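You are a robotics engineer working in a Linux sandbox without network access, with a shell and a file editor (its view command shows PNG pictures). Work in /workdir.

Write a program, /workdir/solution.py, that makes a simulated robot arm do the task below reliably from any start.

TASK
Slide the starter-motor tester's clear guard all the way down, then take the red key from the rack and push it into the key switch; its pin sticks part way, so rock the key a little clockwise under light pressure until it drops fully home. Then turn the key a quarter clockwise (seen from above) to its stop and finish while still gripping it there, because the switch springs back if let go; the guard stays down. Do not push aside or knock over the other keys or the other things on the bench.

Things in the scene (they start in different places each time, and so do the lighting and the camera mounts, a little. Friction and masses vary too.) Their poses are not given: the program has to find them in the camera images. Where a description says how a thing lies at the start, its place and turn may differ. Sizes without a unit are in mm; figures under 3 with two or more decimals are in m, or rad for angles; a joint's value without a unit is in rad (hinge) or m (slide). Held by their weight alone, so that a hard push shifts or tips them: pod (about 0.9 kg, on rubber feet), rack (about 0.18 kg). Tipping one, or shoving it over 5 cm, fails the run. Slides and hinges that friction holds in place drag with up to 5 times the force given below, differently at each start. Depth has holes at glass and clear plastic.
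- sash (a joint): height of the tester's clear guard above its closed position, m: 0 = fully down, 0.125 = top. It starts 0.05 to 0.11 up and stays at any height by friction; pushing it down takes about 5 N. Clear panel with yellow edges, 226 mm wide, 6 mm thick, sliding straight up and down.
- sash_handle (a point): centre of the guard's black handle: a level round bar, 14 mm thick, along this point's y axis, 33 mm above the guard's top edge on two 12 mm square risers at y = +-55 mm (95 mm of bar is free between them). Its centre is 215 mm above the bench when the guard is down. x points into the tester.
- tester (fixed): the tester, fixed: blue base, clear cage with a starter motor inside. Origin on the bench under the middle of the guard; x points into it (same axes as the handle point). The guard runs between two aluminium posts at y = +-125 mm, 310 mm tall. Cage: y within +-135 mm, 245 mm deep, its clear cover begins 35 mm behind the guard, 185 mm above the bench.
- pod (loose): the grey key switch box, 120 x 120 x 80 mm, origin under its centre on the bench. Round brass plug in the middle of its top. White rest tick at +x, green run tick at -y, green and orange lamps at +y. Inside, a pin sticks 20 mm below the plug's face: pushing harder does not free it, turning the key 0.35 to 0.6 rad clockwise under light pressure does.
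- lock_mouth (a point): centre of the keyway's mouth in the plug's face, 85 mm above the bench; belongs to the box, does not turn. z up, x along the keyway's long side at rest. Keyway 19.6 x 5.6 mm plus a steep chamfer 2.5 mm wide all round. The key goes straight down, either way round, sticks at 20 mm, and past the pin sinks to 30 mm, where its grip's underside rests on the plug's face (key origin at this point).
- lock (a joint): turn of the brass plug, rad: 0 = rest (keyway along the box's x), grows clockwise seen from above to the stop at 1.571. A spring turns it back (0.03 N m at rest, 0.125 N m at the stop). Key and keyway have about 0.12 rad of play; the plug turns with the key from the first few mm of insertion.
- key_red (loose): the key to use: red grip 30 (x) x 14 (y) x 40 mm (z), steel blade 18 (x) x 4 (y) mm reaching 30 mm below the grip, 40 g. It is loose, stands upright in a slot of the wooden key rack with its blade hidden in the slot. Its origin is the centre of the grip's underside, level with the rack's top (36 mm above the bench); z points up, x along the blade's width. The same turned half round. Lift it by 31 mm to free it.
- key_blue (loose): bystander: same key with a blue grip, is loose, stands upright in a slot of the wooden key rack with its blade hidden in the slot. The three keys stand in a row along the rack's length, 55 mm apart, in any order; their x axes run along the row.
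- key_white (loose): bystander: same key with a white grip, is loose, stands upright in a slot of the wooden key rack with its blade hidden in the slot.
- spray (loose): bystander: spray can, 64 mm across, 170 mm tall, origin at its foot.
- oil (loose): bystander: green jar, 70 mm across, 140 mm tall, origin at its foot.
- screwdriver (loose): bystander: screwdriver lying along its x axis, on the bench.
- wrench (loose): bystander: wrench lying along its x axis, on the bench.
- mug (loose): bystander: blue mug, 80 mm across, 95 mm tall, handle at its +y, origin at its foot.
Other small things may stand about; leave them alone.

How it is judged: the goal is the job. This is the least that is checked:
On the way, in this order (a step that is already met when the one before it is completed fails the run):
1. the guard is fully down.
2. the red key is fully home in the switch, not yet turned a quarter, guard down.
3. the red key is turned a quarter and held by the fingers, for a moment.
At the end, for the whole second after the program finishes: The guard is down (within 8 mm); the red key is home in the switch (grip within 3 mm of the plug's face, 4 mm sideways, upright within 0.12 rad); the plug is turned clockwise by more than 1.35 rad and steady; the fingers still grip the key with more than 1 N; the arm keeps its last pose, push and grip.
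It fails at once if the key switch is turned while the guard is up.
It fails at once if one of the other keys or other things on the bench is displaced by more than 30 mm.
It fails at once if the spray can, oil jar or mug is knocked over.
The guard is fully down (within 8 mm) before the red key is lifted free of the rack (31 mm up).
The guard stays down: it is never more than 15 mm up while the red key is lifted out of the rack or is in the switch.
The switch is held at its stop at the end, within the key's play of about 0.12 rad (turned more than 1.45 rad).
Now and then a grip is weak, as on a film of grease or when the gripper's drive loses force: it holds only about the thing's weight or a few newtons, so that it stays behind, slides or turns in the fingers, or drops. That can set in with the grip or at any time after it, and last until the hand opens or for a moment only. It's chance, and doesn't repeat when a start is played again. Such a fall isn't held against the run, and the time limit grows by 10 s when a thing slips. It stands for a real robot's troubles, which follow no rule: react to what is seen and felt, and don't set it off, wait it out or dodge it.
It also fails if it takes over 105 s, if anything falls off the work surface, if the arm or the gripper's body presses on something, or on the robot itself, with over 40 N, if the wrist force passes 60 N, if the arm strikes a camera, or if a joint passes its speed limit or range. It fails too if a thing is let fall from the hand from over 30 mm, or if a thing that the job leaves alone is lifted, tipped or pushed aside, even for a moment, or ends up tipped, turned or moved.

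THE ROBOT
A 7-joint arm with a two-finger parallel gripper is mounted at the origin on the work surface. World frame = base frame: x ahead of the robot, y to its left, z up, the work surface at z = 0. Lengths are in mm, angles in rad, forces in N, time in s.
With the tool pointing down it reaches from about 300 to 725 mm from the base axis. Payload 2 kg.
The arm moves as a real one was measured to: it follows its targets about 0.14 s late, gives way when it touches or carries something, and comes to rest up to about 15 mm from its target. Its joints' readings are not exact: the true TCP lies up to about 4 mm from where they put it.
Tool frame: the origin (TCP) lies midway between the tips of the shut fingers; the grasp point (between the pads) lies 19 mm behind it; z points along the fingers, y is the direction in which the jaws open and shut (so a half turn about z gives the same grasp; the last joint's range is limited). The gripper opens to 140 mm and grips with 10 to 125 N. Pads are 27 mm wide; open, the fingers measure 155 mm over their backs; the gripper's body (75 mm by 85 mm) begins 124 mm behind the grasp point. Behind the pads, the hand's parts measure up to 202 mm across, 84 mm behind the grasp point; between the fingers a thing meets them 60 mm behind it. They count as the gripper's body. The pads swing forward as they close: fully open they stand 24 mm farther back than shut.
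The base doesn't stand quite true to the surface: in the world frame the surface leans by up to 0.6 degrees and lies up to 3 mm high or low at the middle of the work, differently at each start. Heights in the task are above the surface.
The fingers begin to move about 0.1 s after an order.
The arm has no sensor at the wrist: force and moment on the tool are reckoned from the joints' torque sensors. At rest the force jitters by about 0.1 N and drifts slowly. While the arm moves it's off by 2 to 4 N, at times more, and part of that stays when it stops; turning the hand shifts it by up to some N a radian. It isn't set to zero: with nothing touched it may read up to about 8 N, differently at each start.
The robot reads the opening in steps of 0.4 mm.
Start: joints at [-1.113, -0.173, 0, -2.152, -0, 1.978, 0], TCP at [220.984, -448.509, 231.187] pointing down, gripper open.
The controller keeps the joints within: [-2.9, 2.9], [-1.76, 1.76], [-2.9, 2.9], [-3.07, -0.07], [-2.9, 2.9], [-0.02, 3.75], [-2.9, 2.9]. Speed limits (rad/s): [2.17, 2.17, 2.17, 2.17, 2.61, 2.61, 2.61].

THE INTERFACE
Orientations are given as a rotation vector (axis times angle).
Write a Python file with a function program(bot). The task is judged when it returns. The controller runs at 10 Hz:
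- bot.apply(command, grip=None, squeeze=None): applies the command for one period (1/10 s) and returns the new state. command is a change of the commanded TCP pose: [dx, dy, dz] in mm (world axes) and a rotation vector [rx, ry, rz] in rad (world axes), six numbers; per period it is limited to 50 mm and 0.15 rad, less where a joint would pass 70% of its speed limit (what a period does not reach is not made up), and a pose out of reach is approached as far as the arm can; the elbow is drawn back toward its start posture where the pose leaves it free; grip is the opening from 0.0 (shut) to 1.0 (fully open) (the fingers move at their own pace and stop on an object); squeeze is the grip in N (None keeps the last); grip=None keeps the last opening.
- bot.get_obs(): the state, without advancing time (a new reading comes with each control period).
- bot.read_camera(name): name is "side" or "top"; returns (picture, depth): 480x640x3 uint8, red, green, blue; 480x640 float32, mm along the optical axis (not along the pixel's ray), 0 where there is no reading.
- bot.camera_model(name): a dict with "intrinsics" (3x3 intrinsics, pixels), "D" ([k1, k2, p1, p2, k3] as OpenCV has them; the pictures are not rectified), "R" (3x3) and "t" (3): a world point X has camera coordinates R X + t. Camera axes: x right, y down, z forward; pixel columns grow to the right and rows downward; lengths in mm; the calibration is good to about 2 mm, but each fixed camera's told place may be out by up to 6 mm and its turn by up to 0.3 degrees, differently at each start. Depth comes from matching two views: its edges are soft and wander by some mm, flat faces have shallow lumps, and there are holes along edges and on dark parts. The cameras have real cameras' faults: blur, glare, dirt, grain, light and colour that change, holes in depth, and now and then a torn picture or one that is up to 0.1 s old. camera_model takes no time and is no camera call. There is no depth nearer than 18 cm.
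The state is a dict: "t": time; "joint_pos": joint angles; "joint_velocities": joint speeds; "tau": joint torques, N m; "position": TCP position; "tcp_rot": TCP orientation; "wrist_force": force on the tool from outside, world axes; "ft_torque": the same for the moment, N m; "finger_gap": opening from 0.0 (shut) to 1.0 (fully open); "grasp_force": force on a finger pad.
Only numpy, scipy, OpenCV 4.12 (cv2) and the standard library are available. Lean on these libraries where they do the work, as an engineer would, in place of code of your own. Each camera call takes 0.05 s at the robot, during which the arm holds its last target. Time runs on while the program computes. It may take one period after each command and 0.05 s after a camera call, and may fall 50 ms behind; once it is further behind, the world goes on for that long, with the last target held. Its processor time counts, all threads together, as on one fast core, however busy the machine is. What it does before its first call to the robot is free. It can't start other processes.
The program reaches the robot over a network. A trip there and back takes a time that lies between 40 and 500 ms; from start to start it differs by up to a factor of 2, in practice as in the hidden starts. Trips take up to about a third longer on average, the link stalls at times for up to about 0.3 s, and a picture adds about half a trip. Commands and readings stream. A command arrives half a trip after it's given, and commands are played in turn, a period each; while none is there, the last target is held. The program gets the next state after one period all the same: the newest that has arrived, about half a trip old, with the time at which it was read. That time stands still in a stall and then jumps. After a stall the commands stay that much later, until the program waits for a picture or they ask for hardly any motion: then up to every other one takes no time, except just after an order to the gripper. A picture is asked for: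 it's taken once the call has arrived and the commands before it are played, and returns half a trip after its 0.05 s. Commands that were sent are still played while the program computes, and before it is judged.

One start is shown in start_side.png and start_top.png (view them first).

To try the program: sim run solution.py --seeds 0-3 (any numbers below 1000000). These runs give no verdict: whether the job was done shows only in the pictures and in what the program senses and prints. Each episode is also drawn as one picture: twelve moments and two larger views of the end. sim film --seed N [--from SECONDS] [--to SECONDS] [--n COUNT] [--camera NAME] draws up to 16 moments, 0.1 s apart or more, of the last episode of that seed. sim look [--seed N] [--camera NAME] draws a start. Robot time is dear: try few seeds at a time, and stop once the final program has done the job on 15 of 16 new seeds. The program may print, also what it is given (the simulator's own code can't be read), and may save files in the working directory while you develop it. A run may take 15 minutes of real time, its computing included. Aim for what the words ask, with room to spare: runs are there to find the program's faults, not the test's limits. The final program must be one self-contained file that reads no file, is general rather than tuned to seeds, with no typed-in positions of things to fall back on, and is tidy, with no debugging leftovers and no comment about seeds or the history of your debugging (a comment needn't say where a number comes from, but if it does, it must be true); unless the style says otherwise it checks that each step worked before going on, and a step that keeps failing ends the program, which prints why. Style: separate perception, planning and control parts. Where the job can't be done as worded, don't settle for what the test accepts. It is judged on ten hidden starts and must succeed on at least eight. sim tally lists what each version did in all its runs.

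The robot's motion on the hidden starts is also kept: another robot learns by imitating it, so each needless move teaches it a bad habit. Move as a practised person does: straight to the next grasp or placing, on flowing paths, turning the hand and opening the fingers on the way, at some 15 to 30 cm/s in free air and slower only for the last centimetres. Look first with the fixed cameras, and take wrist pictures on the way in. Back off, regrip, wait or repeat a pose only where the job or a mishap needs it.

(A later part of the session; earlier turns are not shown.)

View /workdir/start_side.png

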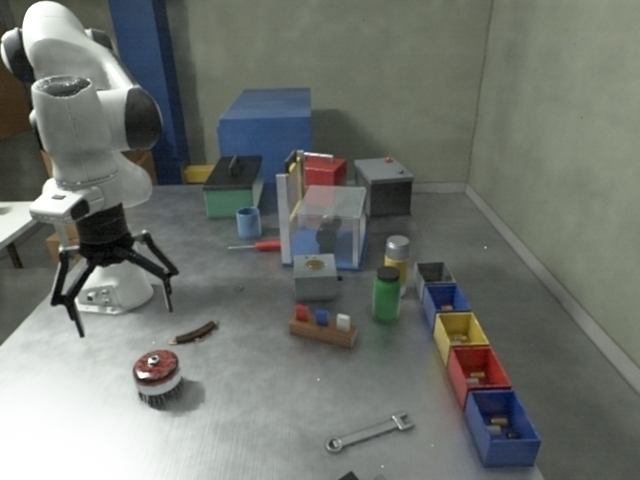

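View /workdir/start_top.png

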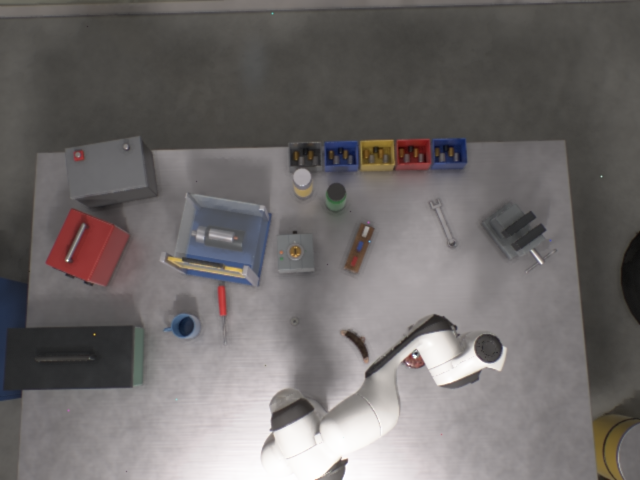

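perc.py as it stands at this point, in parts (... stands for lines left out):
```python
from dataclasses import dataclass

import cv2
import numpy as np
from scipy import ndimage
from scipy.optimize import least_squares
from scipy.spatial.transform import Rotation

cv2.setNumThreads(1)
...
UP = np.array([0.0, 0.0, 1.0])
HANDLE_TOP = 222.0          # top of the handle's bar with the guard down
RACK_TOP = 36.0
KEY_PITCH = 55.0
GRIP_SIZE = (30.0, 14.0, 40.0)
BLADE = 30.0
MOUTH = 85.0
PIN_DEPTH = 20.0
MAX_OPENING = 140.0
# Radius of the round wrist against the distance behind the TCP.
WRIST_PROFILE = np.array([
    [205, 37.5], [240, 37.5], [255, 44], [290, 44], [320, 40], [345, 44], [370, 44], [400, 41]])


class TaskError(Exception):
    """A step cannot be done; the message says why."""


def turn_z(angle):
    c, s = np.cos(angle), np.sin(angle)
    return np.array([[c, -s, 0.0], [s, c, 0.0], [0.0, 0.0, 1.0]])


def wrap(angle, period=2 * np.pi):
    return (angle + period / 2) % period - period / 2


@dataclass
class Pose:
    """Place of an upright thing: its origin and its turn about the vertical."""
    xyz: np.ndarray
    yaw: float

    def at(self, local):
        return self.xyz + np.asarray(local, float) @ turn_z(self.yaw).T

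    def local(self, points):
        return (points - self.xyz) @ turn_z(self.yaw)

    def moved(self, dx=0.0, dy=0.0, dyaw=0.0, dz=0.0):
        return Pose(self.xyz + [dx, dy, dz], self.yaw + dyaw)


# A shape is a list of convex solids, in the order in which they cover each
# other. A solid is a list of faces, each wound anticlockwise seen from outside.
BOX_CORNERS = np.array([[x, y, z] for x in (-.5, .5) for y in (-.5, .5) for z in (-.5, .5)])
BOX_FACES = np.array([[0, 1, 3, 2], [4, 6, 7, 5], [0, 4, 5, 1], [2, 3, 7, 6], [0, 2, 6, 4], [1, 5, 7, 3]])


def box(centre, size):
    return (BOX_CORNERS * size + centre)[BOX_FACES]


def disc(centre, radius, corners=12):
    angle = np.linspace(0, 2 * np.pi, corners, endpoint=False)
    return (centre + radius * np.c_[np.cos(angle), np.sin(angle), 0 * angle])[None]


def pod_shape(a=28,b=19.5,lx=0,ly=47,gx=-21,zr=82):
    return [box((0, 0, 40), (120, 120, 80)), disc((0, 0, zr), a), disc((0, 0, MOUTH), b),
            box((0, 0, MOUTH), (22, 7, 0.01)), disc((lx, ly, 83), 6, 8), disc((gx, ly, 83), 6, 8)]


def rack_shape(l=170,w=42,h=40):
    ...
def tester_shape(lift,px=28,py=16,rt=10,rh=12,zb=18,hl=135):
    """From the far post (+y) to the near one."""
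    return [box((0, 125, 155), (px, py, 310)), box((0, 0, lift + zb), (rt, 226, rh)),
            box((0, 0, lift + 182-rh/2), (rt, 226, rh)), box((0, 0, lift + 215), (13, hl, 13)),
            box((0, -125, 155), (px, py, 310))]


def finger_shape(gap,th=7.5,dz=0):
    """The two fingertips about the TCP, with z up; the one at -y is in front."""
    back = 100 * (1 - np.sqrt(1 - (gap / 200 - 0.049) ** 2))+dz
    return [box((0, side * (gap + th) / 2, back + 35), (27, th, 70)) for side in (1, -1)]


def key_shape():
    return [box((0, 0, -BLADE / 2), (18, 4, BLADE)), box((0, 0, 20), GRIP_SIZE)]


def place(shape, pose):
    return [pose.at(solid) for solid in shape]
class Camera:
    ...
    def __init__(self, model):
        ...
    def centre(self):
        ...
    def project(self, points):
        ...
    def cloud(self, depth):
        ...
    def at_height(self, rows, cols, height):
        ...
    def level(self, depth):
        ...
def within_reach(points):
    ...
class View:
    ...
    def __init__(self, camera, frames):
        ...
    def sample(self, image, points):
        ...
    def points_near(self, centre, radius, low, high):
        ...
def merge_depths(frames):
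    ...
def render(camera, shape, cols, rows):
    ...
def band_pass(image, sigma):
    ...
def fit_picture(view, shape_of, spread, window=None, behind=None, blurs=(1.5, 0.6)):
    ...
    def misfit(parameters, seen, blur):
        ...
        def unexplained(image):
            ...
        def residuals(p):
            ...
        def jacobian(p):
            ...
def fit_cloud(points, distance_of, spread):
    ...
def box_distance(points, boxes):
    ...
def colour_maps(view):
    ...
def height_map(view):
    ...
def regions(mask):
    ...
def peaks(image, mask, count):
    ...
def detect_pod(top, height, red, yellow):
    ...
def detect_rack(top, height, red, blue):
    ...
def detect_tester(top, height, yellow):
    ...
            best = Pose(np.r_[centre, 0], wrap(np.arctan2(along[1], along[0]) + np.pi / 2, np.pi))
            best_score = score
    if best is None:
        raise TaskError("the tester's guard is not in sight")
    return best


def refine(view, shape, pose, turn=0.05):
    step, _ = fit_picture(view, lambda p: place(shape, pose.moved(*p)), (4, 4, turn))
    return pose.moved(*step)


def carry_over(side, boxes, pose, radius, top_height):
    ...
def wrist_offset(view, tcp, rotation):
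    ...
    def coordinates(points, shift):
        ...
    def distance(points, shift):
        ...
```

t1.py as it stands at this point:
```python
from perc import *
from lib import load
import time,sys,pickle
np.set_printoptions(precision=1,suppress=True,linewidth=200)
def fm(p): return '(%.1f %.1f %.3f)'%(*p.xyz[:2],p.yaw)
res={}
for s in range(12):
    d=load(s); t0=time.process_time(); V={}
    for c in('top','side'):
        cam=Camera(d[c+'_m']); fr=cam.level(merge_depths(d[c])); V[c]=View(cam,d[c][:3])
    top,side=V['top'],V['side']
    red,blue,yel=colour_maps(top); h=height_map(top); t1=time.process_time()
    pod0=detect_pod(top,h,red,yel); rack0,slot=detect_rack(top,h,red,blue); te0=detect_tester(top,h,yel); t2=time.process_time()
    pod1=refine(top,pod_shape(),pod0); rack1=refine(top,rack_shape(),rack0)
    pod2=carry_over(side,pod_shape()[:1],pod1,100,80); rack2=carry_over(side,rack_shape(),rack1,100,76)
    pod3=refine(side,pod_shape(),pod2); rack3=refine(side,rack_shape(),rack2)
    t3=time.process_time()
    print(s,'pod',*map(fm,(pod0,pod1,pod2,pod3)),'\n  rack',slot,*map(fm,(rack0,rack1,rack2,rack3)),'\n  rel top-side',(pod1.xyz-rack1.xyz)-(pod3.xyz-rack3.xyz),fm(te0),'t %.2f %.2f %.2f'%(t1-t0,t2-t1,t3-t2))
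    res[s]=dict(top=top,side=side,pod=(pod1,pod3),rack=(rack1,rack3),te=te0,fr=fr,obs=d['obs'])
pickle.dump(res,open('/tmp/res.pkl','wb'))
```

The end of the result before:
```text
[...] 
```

```bash
cd /workdir; python3 - <<'E'
s=open('perc.py').read()
a=s.index('def pod_shape'); b=s.index('def finger_shape')
s=s[:a]+'''def plug_shape(a=28.5,zr=82,b=19.5,kl=22,kw=8):
    return [disc((0, 0, 80), a), disc((0, 0, zr), a), disc((0, 0, zr), b), disc((0, 0, MOUTH), b),
            box((0, 0, MOUTH), (kl, kw, 0.01))]


def pod_shape():
    lamps = [disc((x, 47, 82), 6, 8) for x in (0, -21.5)]
    return [box((0, 0, 40), (120, 120, 80))] + lamps + plug_shape()[1::2] + plug_shape()[-1:]


def rack_shape():
    keys = [box((slot * KEY_PITCH, 0, RACK_TOP + 20), GRIP_SIZE) for slot in (-1, 0, 1)]
    return [box((0, 0, RACK_TOP / 2), (165, 50, RACK_TOP))] + keys


def tester_shape(lift,zb=20,rh=12):
    """From the far post (+y) to the near one."""
    return [box((0, 125, 155), (28, 14, 310)), box((0, 0, lift + zb), (11, 226, rh)),
            box((0, 0, lift + 98), (6, 226, 144)),
            box((0, 0, lift + 182-rh/2), (11, 226, rh)), box((0, 0, lift + 215), (13, 126, 13)),
            box((0, -125, 155), (28, 14, 310))]


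'''+s[b:]
a=s.index('WRIST_PROFILE ='); b=s.index('class TaskError')
s=s[:a]+'''WRIST_PROFILE = np.array([[200, 36.7], [245, 36.7], [254, 43.8], [290, 44], [300, 43.3], [312, 40.3], [324, 40.2],
                          [340, 44.1], [362, 44.1], [385, 42.6], [400, 40.3], [410, 36.9], [417, 31.5]])


'''+s[b:]
open('perc.py','w').write(s)
E
export OPENBLAS_NUM_THREADS=1; python3 t1.py | grep -v rack
cat > t2.py <<'E'
from perc import *
import pickle
np.set_printoptions(precision=1,suppress=True,linewidth=200)
res=pickle.load(open('/tmp/res.pkl','rb'))
def draw(v,shape,f=10,h=20,c=None):
    u0=(v.camera.project(c)-h).astype(int); im=v.picture[u0[1]:u0[1]+2*h,u0[0]:u0[0]+2*h]
    im=cv2.resize(np.clip(im*240/im.max(),0,255).astype(np.uint8),None,fx=f,fy=f,interpolation=cv2.INTER_CUBIC)
    for s in shape: cv2.polylines(im,(((v.camera.project(s)-u0+.5)*f-.5)*16).astype(np.int32),True,(0,255,0),1,cv2.LINE_AA,4)
    return im[...,::-1]
def sheet(ims,n=4,name='t'):
    ims=ims+[ims[0]*0]*(-len(ims)%n)
    cv2.imwrite(f'pics/{name}.png',np.vstack([np.hstack(ims[i:i+n]) for i in range(0,len(ims),n)]))
if __name__=='__main__':
  out=[];ims=[];d0=[28.5,82,19.5,22,8]
  for s,r in res.items():
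    v=r['side']; pose=r['pod'][0].moved(*(r['rack'][1].xyz-r['rack'][0].xyz)[:2])
    p,q=fit_picture(v,lambda p:place(plug_shape(*(d0+p[2:])),pose.moved(*p[:2])),[2,2]+[2]*5,blurs=(1,.5))
    p2,q2=fit_picture(v,lambda p:place(plug_shape(),pose.moved(*p[:2])),[2,2],blurs=(1,.5))
    p3,q3=fit_picture(v,lambda p:place(plug_shape()[1::2]+plug_shape()[-1:],pose.moved(*p[:2])),[2,2],blurs=(1,.5))
    print(s,p[:2],d0+p[2:],p2,'%.2f'%q2,p3,(r['pod'][1].xyz-pose.xyz)[:2]);out.append(d0+p[2:])
    ims.append(draw(v,place(plug_shape()[1::2]+plug_shape()[-1:],pose.moved(*p2)),c=pose.at([0,0,85])))
  print(np.median(out,0)); sheet(ims)
  ims=[]
  for s,r in res.items():
    pose=r['te']; v=r['top']; sd=r['side']; sh=(r['pod'][1].xyz-r['pod'][0].xyz)[:2]
    pts=sd.points_near(pose.xyz+np.r_[sh,0],150,100,345); pts=pts[abs(pose.local(pts)[:,0])<45]
    best=max((fit_cloud(pts,lambda x,p:box_distance(pose.moved(*sh).moved(*p[:3]).local(x),tester_shape(l+p[3])),(8,8,.05,30))+(l,) for l in (60,100)),key=lambda x:x[1])
    l=best[2]+best[0][3]
    b2=max((fit_picture(v,lambda p:place(tester_shape(l+p[3]),pose.moved(*p[:3])),[6,6,.05,15],blurs=(2.5,1.3,.6))+(l,) for l in (60,100)),key=lambda x:x[1])
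    print(s,best[0][:3]*[1,1,100],'%.1f'%l,best[1],len(pts),'| top',b2[0][:3]*[1,1,100],'%.1f %.2f'%(b2[2]+b2[0][3],b2[1]))
    ims.append(draw(sd,place(tester_shape(l),pose.moved(*sh).moved(*best[0][:3])),4,50,pose.at([0,0,230])))
  sheet(ims,name='t2')
E
python3 t2.py
```

View /workdir/pics/t.png

View /workdir/pics/t2.png

```text
0 pod (582.2 -43.1 -0.052) (581.6 -44.3 -0.082) (591.5 -59.4 -0.082) (589.0 -61.0 -0.061) 
  rel top-side [-0.   0.4  0. ] (552.2 352.9 0.180) t 0.18 0.07 0.27
1 pod (451.1 -28.1 0.158) (453.2 -27.7 0.172) (450.5 -29.3 0.172) (451.6 -29.4 0.199) 
  rel top-side [-3.  -1.1  0. ] (567.5 376.6 -0.341) t 0.18 0.08 0.33
2 pod (447.6 -130.6 -0.352) (448.7 -128.1 -0.352) (443.1 -126.1 -0.352) (443.6 -126.6 -0.346) 
  rel top-side [0.1 1.8 0. ] (538.7 227.0 -0.515) t 0.16 0.07 0.30
3 pod (534.4 -39.5 -0.262) (533.0 -40.8 -0.273) (534.6 -34.5 -0.273) (535.4 -33.5 -0.276) 
  rel top-side [0.2 0.2 0. ] (542.2 259.9 0.067) t 0.17 0.07 0.29
4 pod (510.5 -57.5 -0.292) (510.5 -57.2 -0.258) (512.5 -58.8 -0.258) (512.1 -58.8 -0.258) 
  rel top-side [ 1.9 -0.3  0. ] (560.3 231.4 0.172) t 0.17 0.07 0.28
5 pod (569.4 -43.2 -0.382) (569.8 -41.7 -0.369) (568.9 -43.6 -0.369) (569.6 -43.8 -0.369) 
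  rel top-side [ 2.  -0.1  0. ] (575.7 258.8 -0.059) t 0.17 0.07 0.28
6 pod (517.1 42.1 -0.082) (518.4 43.7 -0.123) (522.3 51.6 -0.123) (521.1 52.3 -0.132) 
  rel top-side [-0.9 -0.8  0. ] (507.0 289.9 -0.077) t 0.16 0.07 0.28
7 pod (575.0 -41.4 0.278) (574.1 -42.5 0.259) (569.4 -39.0 0.259) (568.4 -39.9 0.256) 
  rel top-side [ 0.1 -0.6  0. ] (617.2 268.2 -0.256) t 0.17 0.07 0.33
8 pod (595.4 -154.6 -0.112) (595.8 -156.3 -0.096) (596.1 -157.1 -0.096) (599.7 -161.0 -0.194) 
  rel top-side [-4.6  2.8  0. ] (546.9 341.8 0.109) t 0.17 0.07 0.31
9 pod (485.3 47.4 0.338) (485.8 48.2 0.317) (472.5 48.5 0.317) (473.6 46.7 0.336) 
  rel top-side [1.8 0.7 0. ] (630.1 237.3 0.219) t 0.17 0.07 0.25
10 pod (540.8 -87.3 0.308) (538.5 -86.4 0.270) (540.2 -82.7 0.270) (538.2 -83.0 0.287) 
  rel top-side [-0.4  0.1  0. ] (666.1 259.2 -0.005) t 0.16 0.07 0.25
11 pod (421.2 -53.0 -0.292) (422.4 -51.8 -0.291) (432.5 -50.6 -0.291) (431.1 -54.4 -0.268) 
  rel top-side [0.4 1.7 0. ] (510.2 216.3 -0.137) t 0.17 0.07 0.25
0 [ 1.1 -2.7] [27.7 84.2 19.1 22.5  8.2] [ 0.8 -1.6] 0.24 [ 1.1 -1.8] [ 0.  -0.4]
1 [-0.5  0.5] [29.6 82.2 19.3 24.7  6.7] [-0.7  0.6] 0.38 [-0.9  0.9] [3.  1.1]
2 [ 0.2 -1.6] [29.4 81.9 19.9 22.1  7.1] [ 0.3 -1.9] 0.57 [ 0.6 -1.2] [-0.1 -1.8]
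3 [ 0.9 -0.4] [31.1 82.  19.8 20.5  8.1] [ 1.1 -1.3] 0.13 [0.6 0.6] [-0.2 -0.2]
4 [-1.7 -3.1] [30.2 83.4 18.6 22.9  7.4] [-2.  -0.4] 0.33 [-2.1 -3. ] [-1.9  0.3]
5 [-4.4 -0.8] [29.4 82.5 19.8 28.5  7. ] [-4.2 -0.9] 0.35 [-4.7  0.4] [-2.   0.1]
6 [ 3.5 -0.3] [28.8 82.8 21.5 21.9  7.8] [3.2 0.8] 0.30 [3.6 1.2] [0.9 0.8]
7 [-1.3 -1.8] [28.7 84.5 17.6 27.3  7.5] [-1.4  1.7] 0.29 [-1.1 -1.3] [-0.1  0.6]
8 [-0.3 -1.7] [31.5 82.3 20.  23.5  4.7] [-0.4 -1.4] 0.52 [-0.3 -1.1] [ 4.6 -2.8]
9 [-2.5 -1. ] [29.4 81.8 20.2 23.   6.9] [-2.3 -0.5] 0.38 [-2.4 -1.5] [-1.8 -0.7]
10 [-0.2 -0.3] [29.4 83.9 19.7 19.3  8.7] [-0.1 -0.1] 0.58 [-0.1 -0.2] [ 0.4 -0.1]
11 [-0.9 -1.2] [32.8 82.8 21.7 25.   6.3] [-0.8 -1.2] 0.18 [-0.8 -0.8] [-0.4 -1.7]
[29.4 82.6 19.8 23.   7.2]
0 [ 2.6 -2.5 -0.1] 99.3 672 1001 | top [ 3.4 -0.9  0.1] 92.0 0.67
1 [-3.7 -1.1  2.3] 102.6 651 912 | top [-1.  -1.8  2.4] 66.7 0.43
2 [-2.8 -1.7 -1.2] 100.0 842 1181 | top [ 0.2 -2.5 -0.9] 76.3 0.50
3 [ 1.  -5.7  3.9] 113.5 651 906 | top [ 2.2 -3.6  1. ] 80.0 0.63
4 [-2.  -3.3  1.9] 109.1 805 1024 | top [ 1.3 -3.1  0.2] 80.7 0.74
5 [ 4.7 -2.6 -0.3] 106.5 508 784 | top [ 2.5 -3.1  0.4] 89.1 0.72
6 [ 4.3 -9.4 -2.8] 115.1 667 935 | top [ 0.  -6.  -1.8] 78.4 0.77
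7 [ 1.  -2.2 -4. ] 109.3 757 1035 | top [ 1.6 -2.8 -2.5] 76.2 0.60
8 [-7.4 -3.2  1.4] 94.2 442 795 | top [ 1.3 -5.1  0.6] 57.7 0.77
9 [-0.3  0.   0.6] 106.6 869 1183 | top [ 9.2  1.8 -0. ] 79.9 0.67
10 [-5.   1.7  2.6] 101.1 623 818 | top [1.  0.6 1. ] 65.1 0.75
11 [ 3.8 -0.6 -0.5] 96.2 803 1069 | top [ 1.1 -2.5  1.1] 59.1 0.70
```

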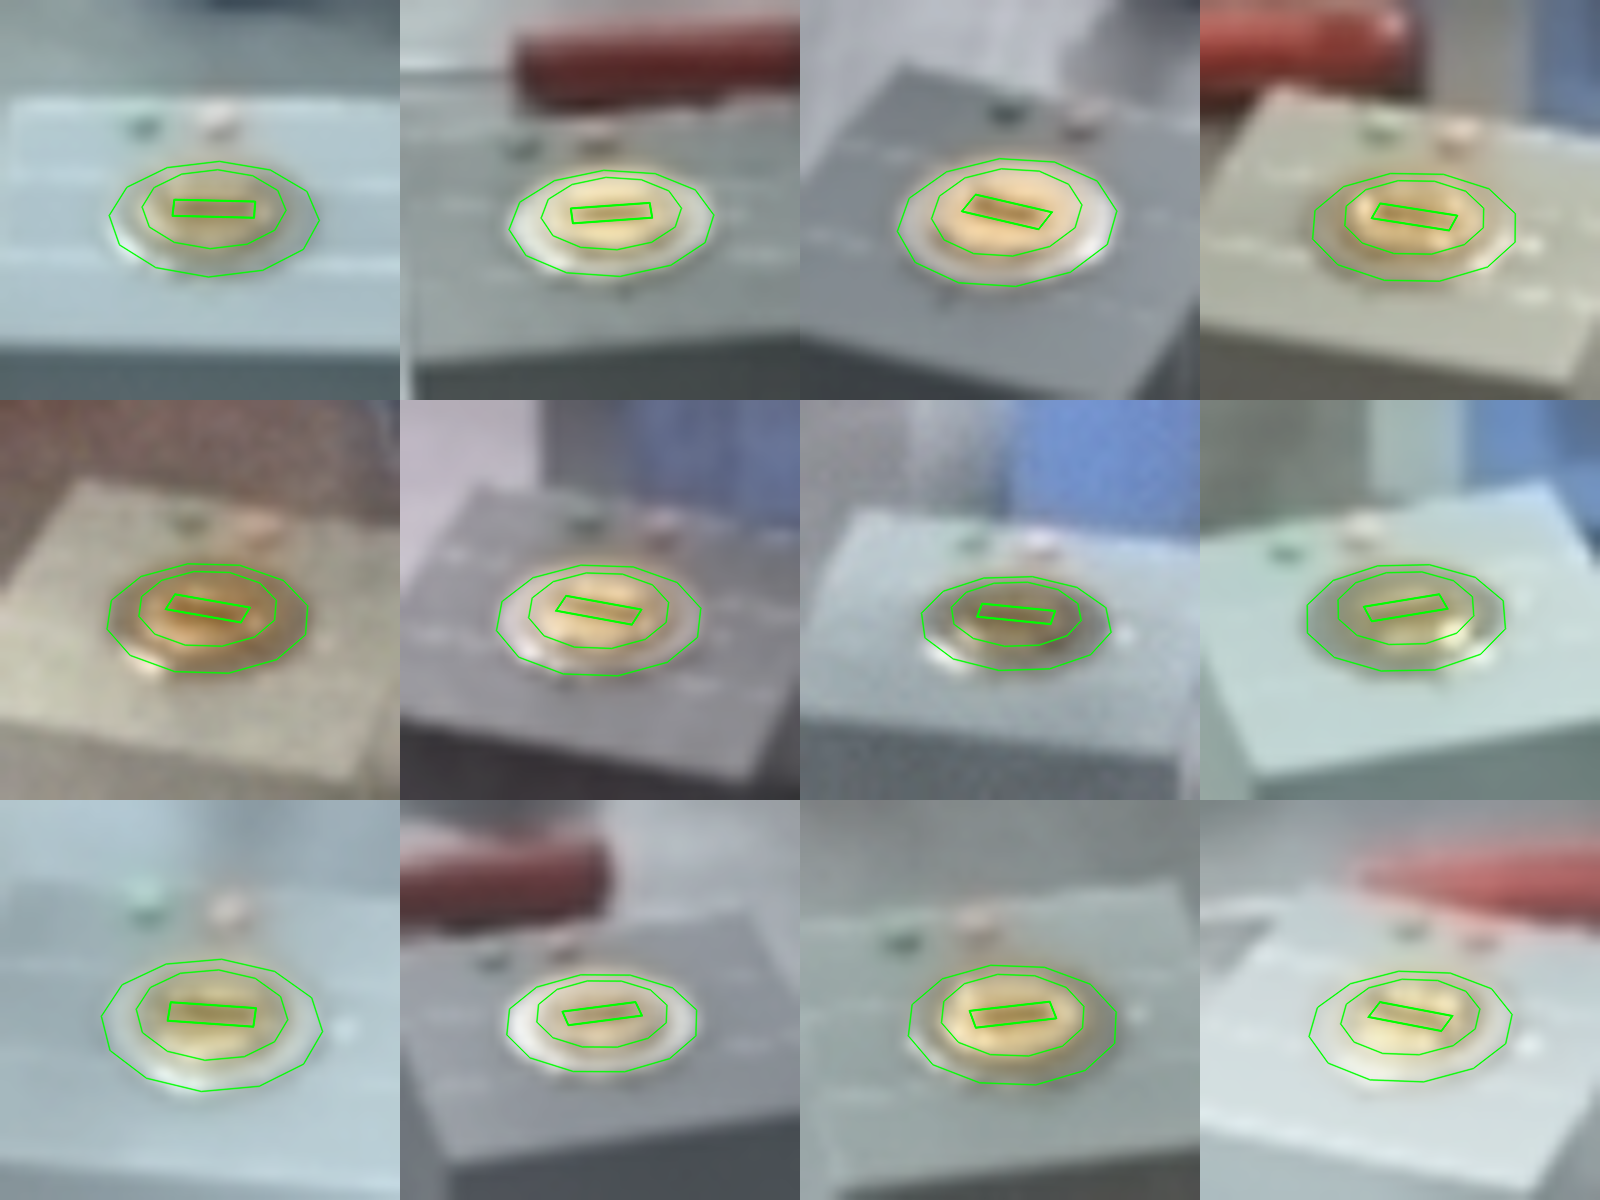

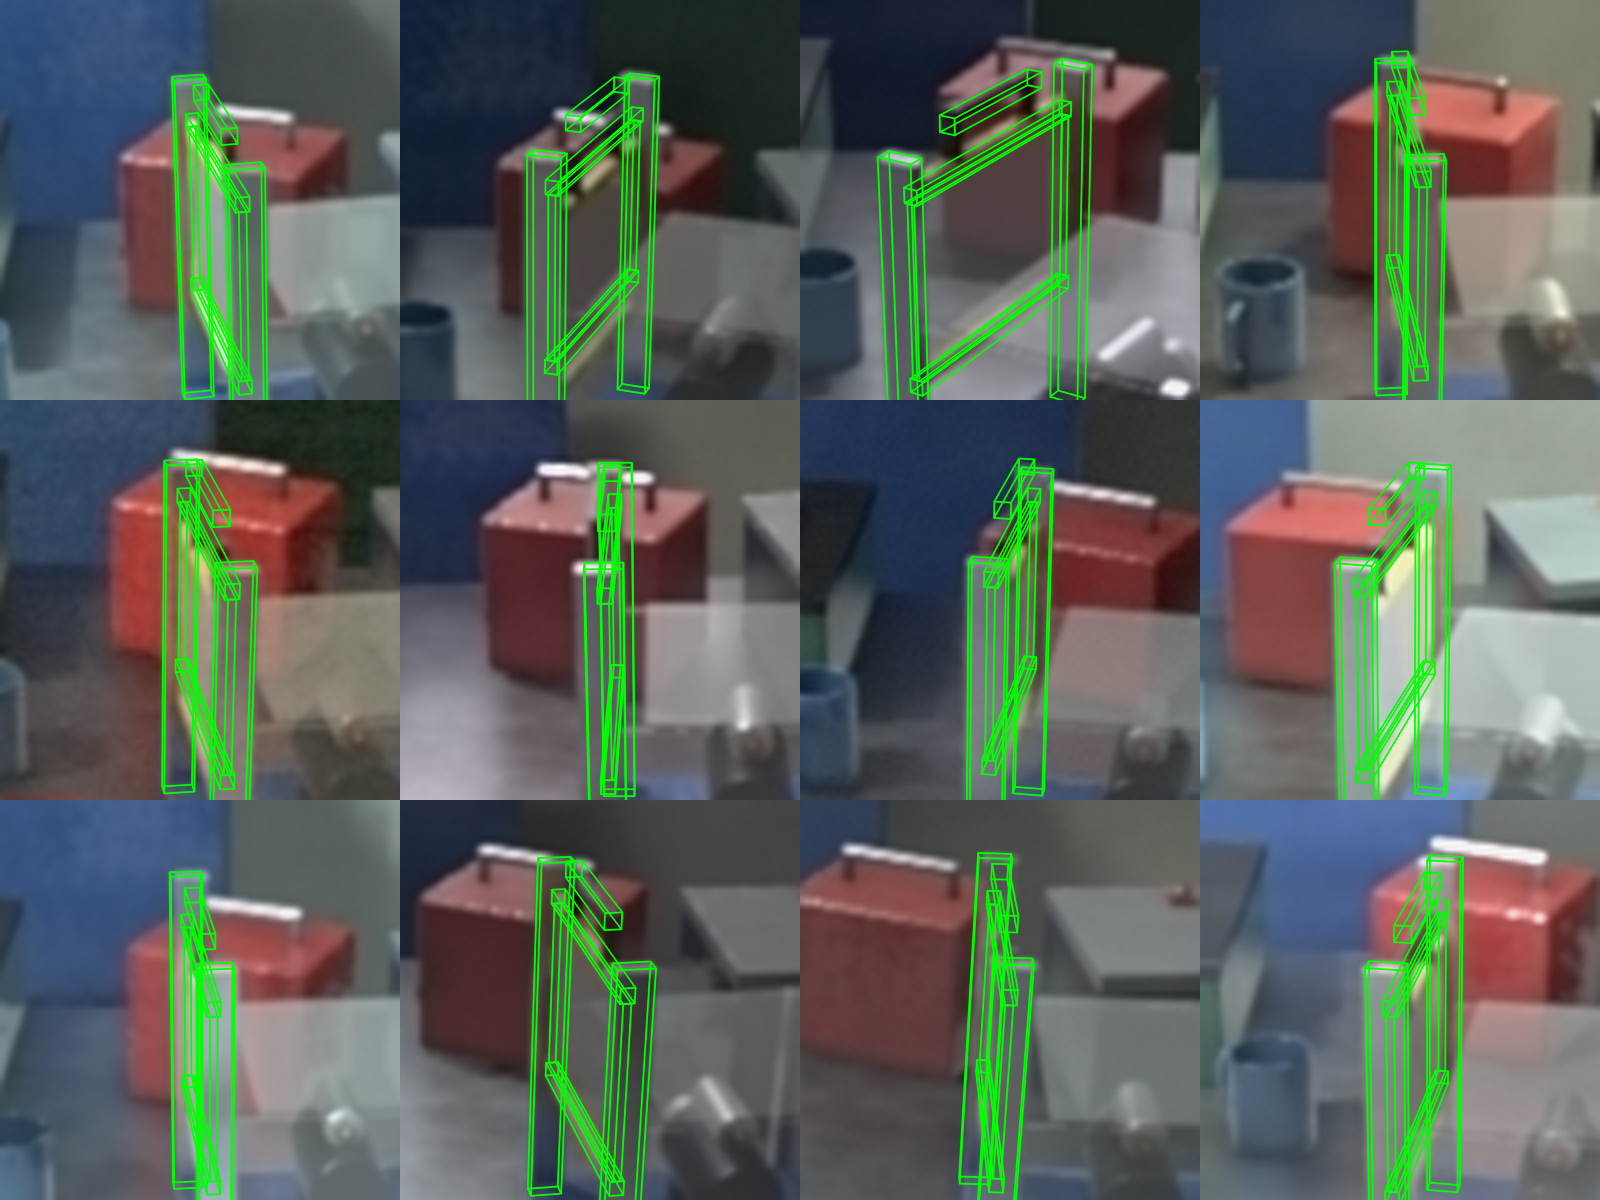

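```bash
cd /workdir; python3 - <<'E'
s=open('perc.py').read()
a=s.index('@dataclass\nclass Pose'); b=s.index('# A shape is')
s=s[:a]+'''@dataclass
class Pose:
    """An origin, a turn about the vertical, and a tilt (rotation vector) on top of that."""
    xyz: np.ndarray
    yaw: float
    tilt: tuple = (0.0, 0.0)

    @staticmethod
    def from_matrix(xyz, matrix):
        yaw = np.arctan2(matrix[1, 0] - matrix[0, 1], matrix[0, 0] + matrix[1, 1])
        return Pose(xyz, yaw, Rotation.from_matrix(matrix @ turn_z(-yaw)).as_rotvec()[:2])

    @cached_property
    def matrix(self):
        return cv2.Rodrigues(np.array([*self.tilt, 0.0]))[0] @ turn_z(self.yaw)

    def at(self, local):
        return self.xyz + np.asarray(local, float) @ self.matrix.T

    def local(self, points):
        return (points - self.xyz) @ self.matrix

    def moved(self, dx=0.0, dy=0.0, dz=0.0, turn=0.0):
        return Pose(self.xyz + [dx, dy, dz], self.yaw + turn, self.tilt)


'''+s[b:]
s=s.replace("from dataclasses import dataclass\n","from dataclasses import dataclass\nfrom functools import cached_property\n").replace("def turn_z","def turn_z")
a=s.index('def plug_shape'); b=s.index('def rack_shape')
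s=s[:a]+'''def pod_shape():
    """Box, two lamps, steel ring, brass plug and keyway."""
    return [box((0, 0, 40), (120, 120, 80)), disc((0, 47, 82), 6, 8), disc((-21.5, 47, 82), 6, 8),
            disc((0, 0, 82), 29), disc((0, 0, MOUTH), 19.7), box((0, 0, MOUTH), (23, 7.5, 0.01))]


'''+s[b:]
a=s.index('def tester_shape'); b=s.index('def key_shape')
s=s[:a]+'''def tester_shape(lift):
    """Far post, lower rail, panel, upper rail, handle and near post."""
    return [box((0, 125, 155), (28, 14, 310)), box((0, 0, lift + 20), (11, 226, 12)),
            box((0, 0, lift + 98), (6, 226, 144)), box((0, 0, lift + 176), (11, 226, 12)),
            box((0, 0, lift + 215), (13, 126, 13)), box((0, -125, 155), (28, 14, 310))]


def finger_shape(gap):
    """The two fingertips about the TCP, with z up. They swing back as they open."""
    back = 100 * (1 - np.sqrt(1 - (gap / 200 - 0.049) ** 2))
    return [box((0, side * (gap + PAD) / 2, back + 35), (27, PAD, 70)) for side in (1, -1)]


'''+s[b:]
s=s.replace("MAX_OPENING = 140.0\n","MAX_OPENING = 140.0\nPAD = 7.5                   # thickness of a fingertip\n")
a=s.index('def refine(')
s=s[:a]+'''def refine(view, shape, pose, spread, blurs=(1.5, 0.6)):
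    (dx, dy, turn), _ = fit_picture(view, lambda p: place(shape, pose.moved(p[0], p[1], turn=p[2])),
                                    spread, blurs=blurs)
    return pose.moved(dx, dy, turn=turn)


def measure_guard(top, tester):
    """The tester's pose and how far its guard is up."""
    def fit(lift):
        p, quality = fit_picture(
            top, lambda p: place(tester_shape(lift + p[3]), tester.moved(p[0], p[1], turn=p[2])),
            (6, 6, 0.05, 15), blurs=(2.5, 1.0))
        return quality, tester.moved(p[0], p[1], turn=p[2]), lift + p[3]

    return max(fit(60), fit(100), key=lambda result: result[0])[1:]


def camera_disagreement(side, rack, pod):
    """The shift that puts the rack and the box, as placed from above, onto the side view's depth."""
    def distance(points, shift):
        return np.minimum(box_distance(rack.moved(*shift).local(points), rack_shape()),
                          box_distance(pod.moved(*shift).local(points), pod_shape()[:1]))

    points = np.vstack([side.points_near(pose.xyz, 100, 12, 88) for pose in (rack, pod)])
    return fit_cloud(points, distance, (15, 15))[0]


@dataclass
class Scene:
    """Where things are, in the side camera's bench frame."""
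    tester: Pose
    guard_lift: float
    rack: Pose
    red_slot: int
    pod: Pose


def survey(top, side):
    """Recognise things from above, then measure them in the side view, which also sees the hand."""
    red, blue, yellow = colour_maps(top)
    height = height_map(top)
    rack_above, slot = detect_rack(top, height, red, blue)
    rack_above = refine(top, rack_shape(), rack_above, (4, 4, 0.05))
    pod_above = refine(top, pod_shape(), detect_pod(top, height, red, yellow), (4, 4, 0.05))
    tester, lift = measure_guard(top, detect_tester(top, height, yellow))

    rack = rack_above.moved(*camera_disagreement(side, rack_above, pod_above))
    rack = refine(side, rack_shape(), rack, (4, 4, 0.005))
    shift = rack.xyz - rack_above.xyz
    pod = refine(side, pod_shape(), pod_above.moved(*shift), (1, 1, 0.002), blurs=(0.6,))
    return Scene(tester.moved(*shift), lift, rack, slot, pod)


def wrist_offset(view, hand):
    """How far the round wrist is seen from where `hand` puts it; zero if it is not seen."""
    def distance(points, shift):
        local = hand.local(points - shift)
        return np.hypot(local[:, 0], local[:, 1]) - np.interp(local[:, 2], *WRIST_PROFILE.T)

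    low, high = hand.xyz[2] + WRIST_PROFILE[[0, -1], 0]
    points = view.points_near(hand.at(300 * UP), 62, low, high)
    if len(points) < 200:
        return np.zeros(3)
    shift, support = fit_cloud(points, distance, (10, 10, 5))
    return shift if support > 150 else np.zeros(3)


def sight_axes(camera, point):
    """Two directions across the line of sight to a point, and the line's own."""
    along = (point - camera.centre) / np.linalg.norm(point - camera.centre)
    right = np.cross(along, UP) / np.hypot(*along[:2])
    return np.array([right, np.cross(right, along), along])


def far_and_near_finger(camera, hand, gap):
    fingers = finger_shape(gap)
    return fingers if hand.local(camera.centre)[1] < 0 else fingers[::-1]


def hand_offset(view, before, hand, gap):
    """How far the open fingers are seen from where `hand` puts them.

    Depth on the wrist gives the distance from the camera, the fingertips' outline the rest.
    """
    shift = wrist_offset(view, hand)
    across = sight_axes(view.camera, hand.xyz)[:2]
    fingers = far_and_near_finger(view.camera, hand, gap)
    window = hand.moved(*shift).at(box((0, 0, 8), (30, gap + 2 * PAD, 16)).reshape(-1, 3))
    p, quality = fit_picture(view, lambda p: place(fingers, hand.moved(*(shift + p @ across))), (2, 2), window, before)
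    print('hand', shift.round(1), p.round(1), round(quality, 2))
    return shift + p @ across


def key_in_hand(view, before, hand, gap, held):
    """Measure the hand's offset and the held key's origin in the hand's frame."""
    shift = wrist_offset(view, hand)
    axes = sight_axes(view.camera, hand.xyz)
    far, near = far_and_near_finger(view.camera, hand, gap)

    def shape(p):
        key = [solid + held + [p[2], 0, p[3]] for solid in key_shape()]
        return place([far, *key, near], hand.moved(*(shift + p[:2] @ axes[:2])))

    window = hand.moved(*shift).at(box(held + [0, 0, 2], (32, 14, 64)).reshape(-1, 3))
    p, quality = fit_picture(view, shape, (2, 2, 2, 3), window, before)
    print('key', shift.round(1), p.round(1), round(quality, 2))
    return shift + p[:2] @ axes[:2], held + [p[2], 0, p[3]]
'''
open('perc.py','w').write(s)
E
cat > ctl.py <<'E'


# ---------------------------------------------------------------------------
# Control
# ---------------------------------------------------------------------------
PERIOD = 0.1
LAG = 4                     # periods from a command to its showing in the readings
FLIP = np.diag([1.0, -1.0, -1.0])


def flowing_path(points, speeds):
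    """Samples of a polyline, one per period, with its corners, start and stop rounded off."""
    points = np.array(points, float)
    lengths = np.linalg.norm(np.diff(points, axis=0), axis=1)
    times = np.r_[0, np.cumsum(lengths / speeds + 1e-6)]
    ticks = np.arange(-2 * PERIOD, times[-1] + 2.99 * PERIOD, PERIOD)
    samples = np.column_stack([np.interp(ticks, times, axis) for axis in points.T])
    return ndimage.convolve1d(samples, np.array([1, 2, 2, 2, 1]) / 8, axis=0, mode="nearest")[1:]


class Arm:
    """Drives the hand in the bench frame. The hand's frame sits at the TCP with z up.

    Joint friction leaves the arm some mm off its target, so `trim` (x, y, z, tilts, yaw) is
    learnt from the readings and added to `aim`, the pose that is wanted.
    """

    def __init__(self, bot, to_bench):
        self.bot = bot
        self.R, self.t = to_bench
        self.state = bot.get_obs()
        self.aim = self.reading
        self.trim = np.zeros(6)
        self.sent = [self.aim.copy()] * (LAG + 1)
        self.seen = [self.reading] * 4

    @property
    def hand(self):
        matrix = self.R @ Rotation.from_rotvec(self.state["tcp_rot"]).as_matrix() @ FLIP
        return Pose.from_matrix(self.R @ self.state["position"] + self.t, matrix)

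    @property
    def reading(self):
        hand = self.hand
        return np.r_[hand.xyz, hand.tilt, hand.yaw]

    @property
    def gap(self):
        return self.state["finger_gap"] * MAX_OPENING

    @property
    def force(self):
        return self.state["wrist_force"][2]

    @property
    def torque(self):
        return self.state["ft_torque"][2]

    def recalibrate(self, offset):
        """The hand has been seen `offset` away from its reading."""
        self.t = self.t + offset
        step = np.r_[offset, 0, 0, 0]
        self.aim = self.aim + step
        self.sent = [pose + step for pose in self.sent]
        self.seen = [pose + step for pose in self.seen]

    def step(self, gap=None, squeeze=None):
        old, new = self.sent[-1], self.aim + self.trim
        turn = Pose(new[:3], new[5], new[3:5]).matrix @ Pose(old[:3], old[5], old[3:5]).matrix.T
        command = np.r_[(new - old)[:3] @ self.R, Rotation.from_matrix(turn).as_rotvec() @ self.R]
        last_time = self.state["t"]
        self.state = self.bot.apply(command, grip=None if gap is None else gap / MAX_OPENING, squeeze=squeeze)
        self.fresh = self.state["t"] > last_time
        self.sent = self.sent[1:] + [new]
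        if self.fresh:
            self.seen = self.seen[1:] + [self.reading]

    def wait(self, periods):
        for _ in range(periods):
            self.step()

    def photograph(self, name):
        frame = self.bot.read_camera(name)
        self.state = self.bot.get_obs()
        self.sent = [self.sent[-1]] * (LAG + 1)
        return frame

    def travel(self, waypoints, speeds, yaw, gap=None, turn_between=(0.0, 0.85)):
        """Flow through the waypoints, turning the hand and setting the fingers on the way."""
        path = flowing_path([self.aim[:3], *waypoints], speeds)
        start, end = self.aim[3:].copy(), np.array([0, 0, yaw])
        for i, point in enumerate(path):
            share = np.interp((i + 1) / len(path), turn_between, (0, 1))
            self.aim = np.r_[point, start + (end - start) * share ** 2 * (3 - 2 * share)]
            self.step(gap if share > 0 else None)

    def trim_at_rest(self):
        """Take the present miss as the arm's error, without moving it."""
        self.trim = self.sent[-1] - self.reading
        self.aim = self.reading

    def steer(self, xy, yaw, tool=(0, 0, 0)):
        """Correct sideways so that the point `tool` of the hand comes over xy. Returns the present miss."""
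        hand = self.hand
        goal = np.r_[xy - (hand.matrix @ tool)[:2], self.aim[2], 0, 0, yaw]
        step = np.clip(0.6 * (goal - self.aim), -STEER_LIMIT, STEER_LIMIT)
        self.aim = self.aim + step
        under_way = self.sent[-1] - self.sent[0]
        if self.fresh and np.linalg.norm(under_way[:2]) < 10:
            self.trim += STEER_GAIN * (self.aim - step - self.reading - under_way)
        return xy - hand.at(tool)[:2]

    def sink(self, floor, speed, lead=np.inf):
        """Lower the aim towards `floor`, but no more than `lead` below the hand: that limits the push."""
        self.aim[2] = max(min(self.aim[2], max(self.aim[2] - speed * PERIOD, floor)), self.hand.xyz[2] - lead)

    def stalled(self, tolerance=0.5):
        return np.ptp([pose[2] for pose in self.seen]) < tolerance


STEER_LIMIT = np.array([4, 4, 0, 0.005, 0.005, 0.03])
STEER_GAIN = np.array([0.4, 0.4, 0, 0.1, 0.1, 0.2])


# ---------------------------------------------------------------------------
# Planning
# ---------------------------------------------------------------------------
FAST, SLOW = 280.0, 90.0
OPEN_GAP = 40.0
TIPS_ABOVE_KEY_ORIGIN = 16.0
SQUEEZE = 60.0


class Job:
    def __init__(self, bot):
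        self.bot = bot
        top, side = Camera(bot.camera_model("top")), Camera(bot.camera_model("side"))
        top_frames = [bot.read_camera("top") for _ in range(2)]
        side_frames = [bot.read_camera("side") for _ in range(2)]
        top.level(merge_depths(top_frames))
        self.arm = Arm(bot, side.level(merge_depths(side_frames)))
        self.before = View(side, side_frames)
        self.scene = survey(View(top, top_frames), self.before)
        self.arm.recalibrate(wrist_offset(self.before, self.arm.hand))
        print(self.scene)

    def look(self):
        self.arm.wait(3)
        view = View(self.before.camera, [self.arm.photograph("side")])
        self.arm.trim_at_rest()
        return view

    def close_guard(self):
        arm, tester = self.arm, self.scene.tester
        handle = HANDLE_TOP + self.scene.guard_lift
        over = tester.xyz + max(345, handle + 35) * UP
        towards = (over - arm.aim[:3]) * [1, 1, 0]
        arm.travel([over - 200 * towards / np.linalg.norm(towards), over, tester.xyz + (handle + 22) * UP],
                   (FAST, 220, 120), tester.yaw, gap=0)
        for _ in range(70):
            if arm.hand.xyz[2] > handle + 3:
                miss = arm.steer(tester.xyz[:2], tester.yaw)
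            arm.sink(HANDLE_TOP - 35, 70, 35)
            arm.step()
            if arm.stalled() and arm.hand.xyz[2] - arm.aim[2] > 25:
                break
        print('guard', arm.state['t'], arm.hand.xyz - tester.xyz, miss, arm.force)

    def take_key(self):
        arm, rack = self.arm, self.scene.rack
        key = rack.at([self.scene.red_slot * KEY_PITCH, 0, RACK_TOP])
        hover = key + (GRIP_SIZE[2] + 20) * UP
        out = arm.hand.xyz * [1, 1, 0] + 345 * UP
        towards = (key - out) * [1, 1, 0]
        arm.travel([out, out + 170 * towards / np.linalg.norm(towards), hover + 60 * UP, hover],
                   (FAST, FAST, FAST, 110), rack.yaw, gap=OPEN_GAP, turn_between=(0.25, 0.8))
        view = self.look()
        arm.recalibrate(hand_offset(view, self.before, arm.hand, arm.gap))
        floor = key[2] + TIPS_ABOVE_KEY_ORIGIN
        for _ in range(40):
            miss = arm.steer(key[:2], rack.yaw, (0, 0, 12))
            arm.sink(floor, 45)
            arm.step()
            if arm.hand.xyz[2] < floor + 3 and np.linalg.norm(miss) < 0.8:
                break
        print('pregrasp', arm.state['t'], miss, _)
        for gap in (28, 20, 14, 0, 0, 0, 0, 0):
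            arm.step(gap, SQUEEZE)
        self.held = arm.hand.local(key) * [1, 0, 1]
        print('grasp', arm.hand.local(key), arm.gap, arm.state['grasp_force'])

    def insert(self):
        arm, pod = self.arm, self.scene.pod
        mouth = pod.at(MOUTH * UP)
        hover = mouth + (BLADE + 22 - self.held[2]) * UP
        start = arm.aim[:3]
        arm.travel([start + 45 * UP, start * [1, 1, 0] + (hover[2] + 10) * UP, hover + 25 * UP, hover],
                   (SLOW, 200, 220, SLOW), pod.yaw, turn_between=(0.35, 0.85))
        view = self.look()
        offset, self.held = key_in_hand(view, self.before, arm.hand, arm.gap, self.held)
        arm.recalibrate(offset)
        tip = self.held - BLADE * UP
        level = mouth[2] - tip[2]
        aligned = False
        for i in range(60):
            depth = level - arm.hand.xyz[2]
            if depth < -1:
                miss = arm.steer(mouth[:2], pod.yaw, tip)
                aligned = aligned or np.linalg.norm(miss) < 1.0 or i > 25
            arm.sink(level - PIN_DEPTH - 8 if aligned else level + 4, 25, 14)
            arm.step()
            if aligned and arm.stalled() and arm.hand.xyz[2] - arm.aim[2] > 5:
                break
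        print('in', arm.state['t'], i, miss, depth, arm.hand.at(tip) - mouth, arm.force)
        if depth < 15:
            self.look()
            raise TaskError('missed')
        for i in range(40):
            arm.aim[5] = max(arm.aim[5] - 0.05, pod.yaw - 0.78)
            arm.sink(level - BLADE - 6, 30, 8)
            arm.step()
            if level - arm.hand.xyz[2] > depth + 8:
                break
        print('home', arm.state['t'], i, level - arm.hand.xyz[2], pod.yaw - arm.hand.yaw, arm.hand.at(tip) - mouth)
        for i in range(40):
            left = arm.aim[5] - (pod.yaw - 1.76)
            arm.aim[5] -= min(left, np.clip(0.5 * (left - 0.14), 0.01, 0.1))
            arm.sink(level - BLADE - 6, 30, 8)
            arm.step()
        print('end', arm.state['t'], i, level - arm.hand.xyz[2], pod.yaw - arm.hand.yaw, arm.hand.at(tip) - mouth)
        self.look()


def program(bot):
    try:
        job = Job(bot)
        job.close_guard()
        job.take_key()
        job.insert()
    except TaskError as error:
        print("Stopped:", error)
E
cat > wrap.py <<'E'


import pickle as _pk
_program = program
class _Rec:
    def __init__(s, bot): s.b=bot; s.log=[]; s.pics=[]; s.job=None
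    def get_obs(s): return s.b.get_obs()
    def camera_model(s,n): return s.b.camera_model(n)
    def arm(s):
        a=getattr(s.job,'arm',None)
        return None if a is None else dict(aim=a.aim.copy(),trim=a.trim.copy(),R=a.R,t=a.t.copy(),held=getattr(s.job,'held',None) and 0 if 0 else None)
    def read_camera(s,n):
        f=s.b.read_camera(n); s.pics.append((n,f,s.b.get_obs(),len(s.log),s.arm())); return f
    def apply(s,c,grip=None,squeeze=None):
        if '_fault' in globals(): c,grip,squeeze=_fault(s,c,grip,squeeze)
        o=s.b.apply(c,grip=grip,squeeze=squeeze); s.log.append((np.array(c),grip,o,s.arm())); return o
def program(bot):
    r=_Rec(bot); init=Job.__init__
    def i2(self,*a): r.job=self; init(self,*a)
    Job.__init__=i2
    try: _program(r)
    finally:
        n='data/r_%d.pkl'%abs(bot.camera_model('side')['t'][0]*1000); print('SAVED',n)
        _pk.dump(dict(log=r.log,pics=r.pics,side_m=bot.camera_model('side'),top_m=bot.camera_model('top')),open(n,'wb'))
E
cat > go.sh <<'E'
#!/bin/bash
cat perc.py ctl.py > solution.py; cat solution.py $2 wrap.py > dev.py
sim run dev.py --seeds $1 > log; grep -v SAVED log
awk '/^seed/{s=$2; sub(":","",s)} /SAVED/{print "mv "$2" data/run"s".pkl"}' log | sh
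E
chmod +x go.sh
cat > show.py <<'E'
import sys,pickle,numpy as np
from perc import *
np.set_printoptions(precision=1,suppress=True,linewidth=220,floatmode='fixed')
d=pickle.load(open(f'data/run{sys.argv[1]}.pkl','rb')); a,b=(float(x) for x in sys.argv[2:4])
pi={p[3] for p in d['pics']}
for i,(c,g,o,A) in enumerate(d['log']):
    if not a<=o['t']<=b: continue
    if i in pi: print('PIC')
    h=Pose.from_matrix(A['R']@o['position']+A['t'],A['R']@Rotation.from_rotvec(o['tcp_rot']).as_matrix()@np.diag([1,-1,-1.]))
    print('%3d %.2f'%(i,o['t']),'aim',A['aim'][:3],'%.3f'%A['aim'][5],'err',np.r_[h.xyz-A['aim'][:3],np.array(h.tilt)*1e3,(h.yaw-A['aim'][5])*1e3],'trim',A['trim'][:3],'F',o['wrist_force'],'%.2f'%o['ft_torque'][2],'g %.1f %.0f'%(o['finger_gap']*140,o['grasp_force']))
E
./go.sh 0; python3 show.py 0 0 100
```

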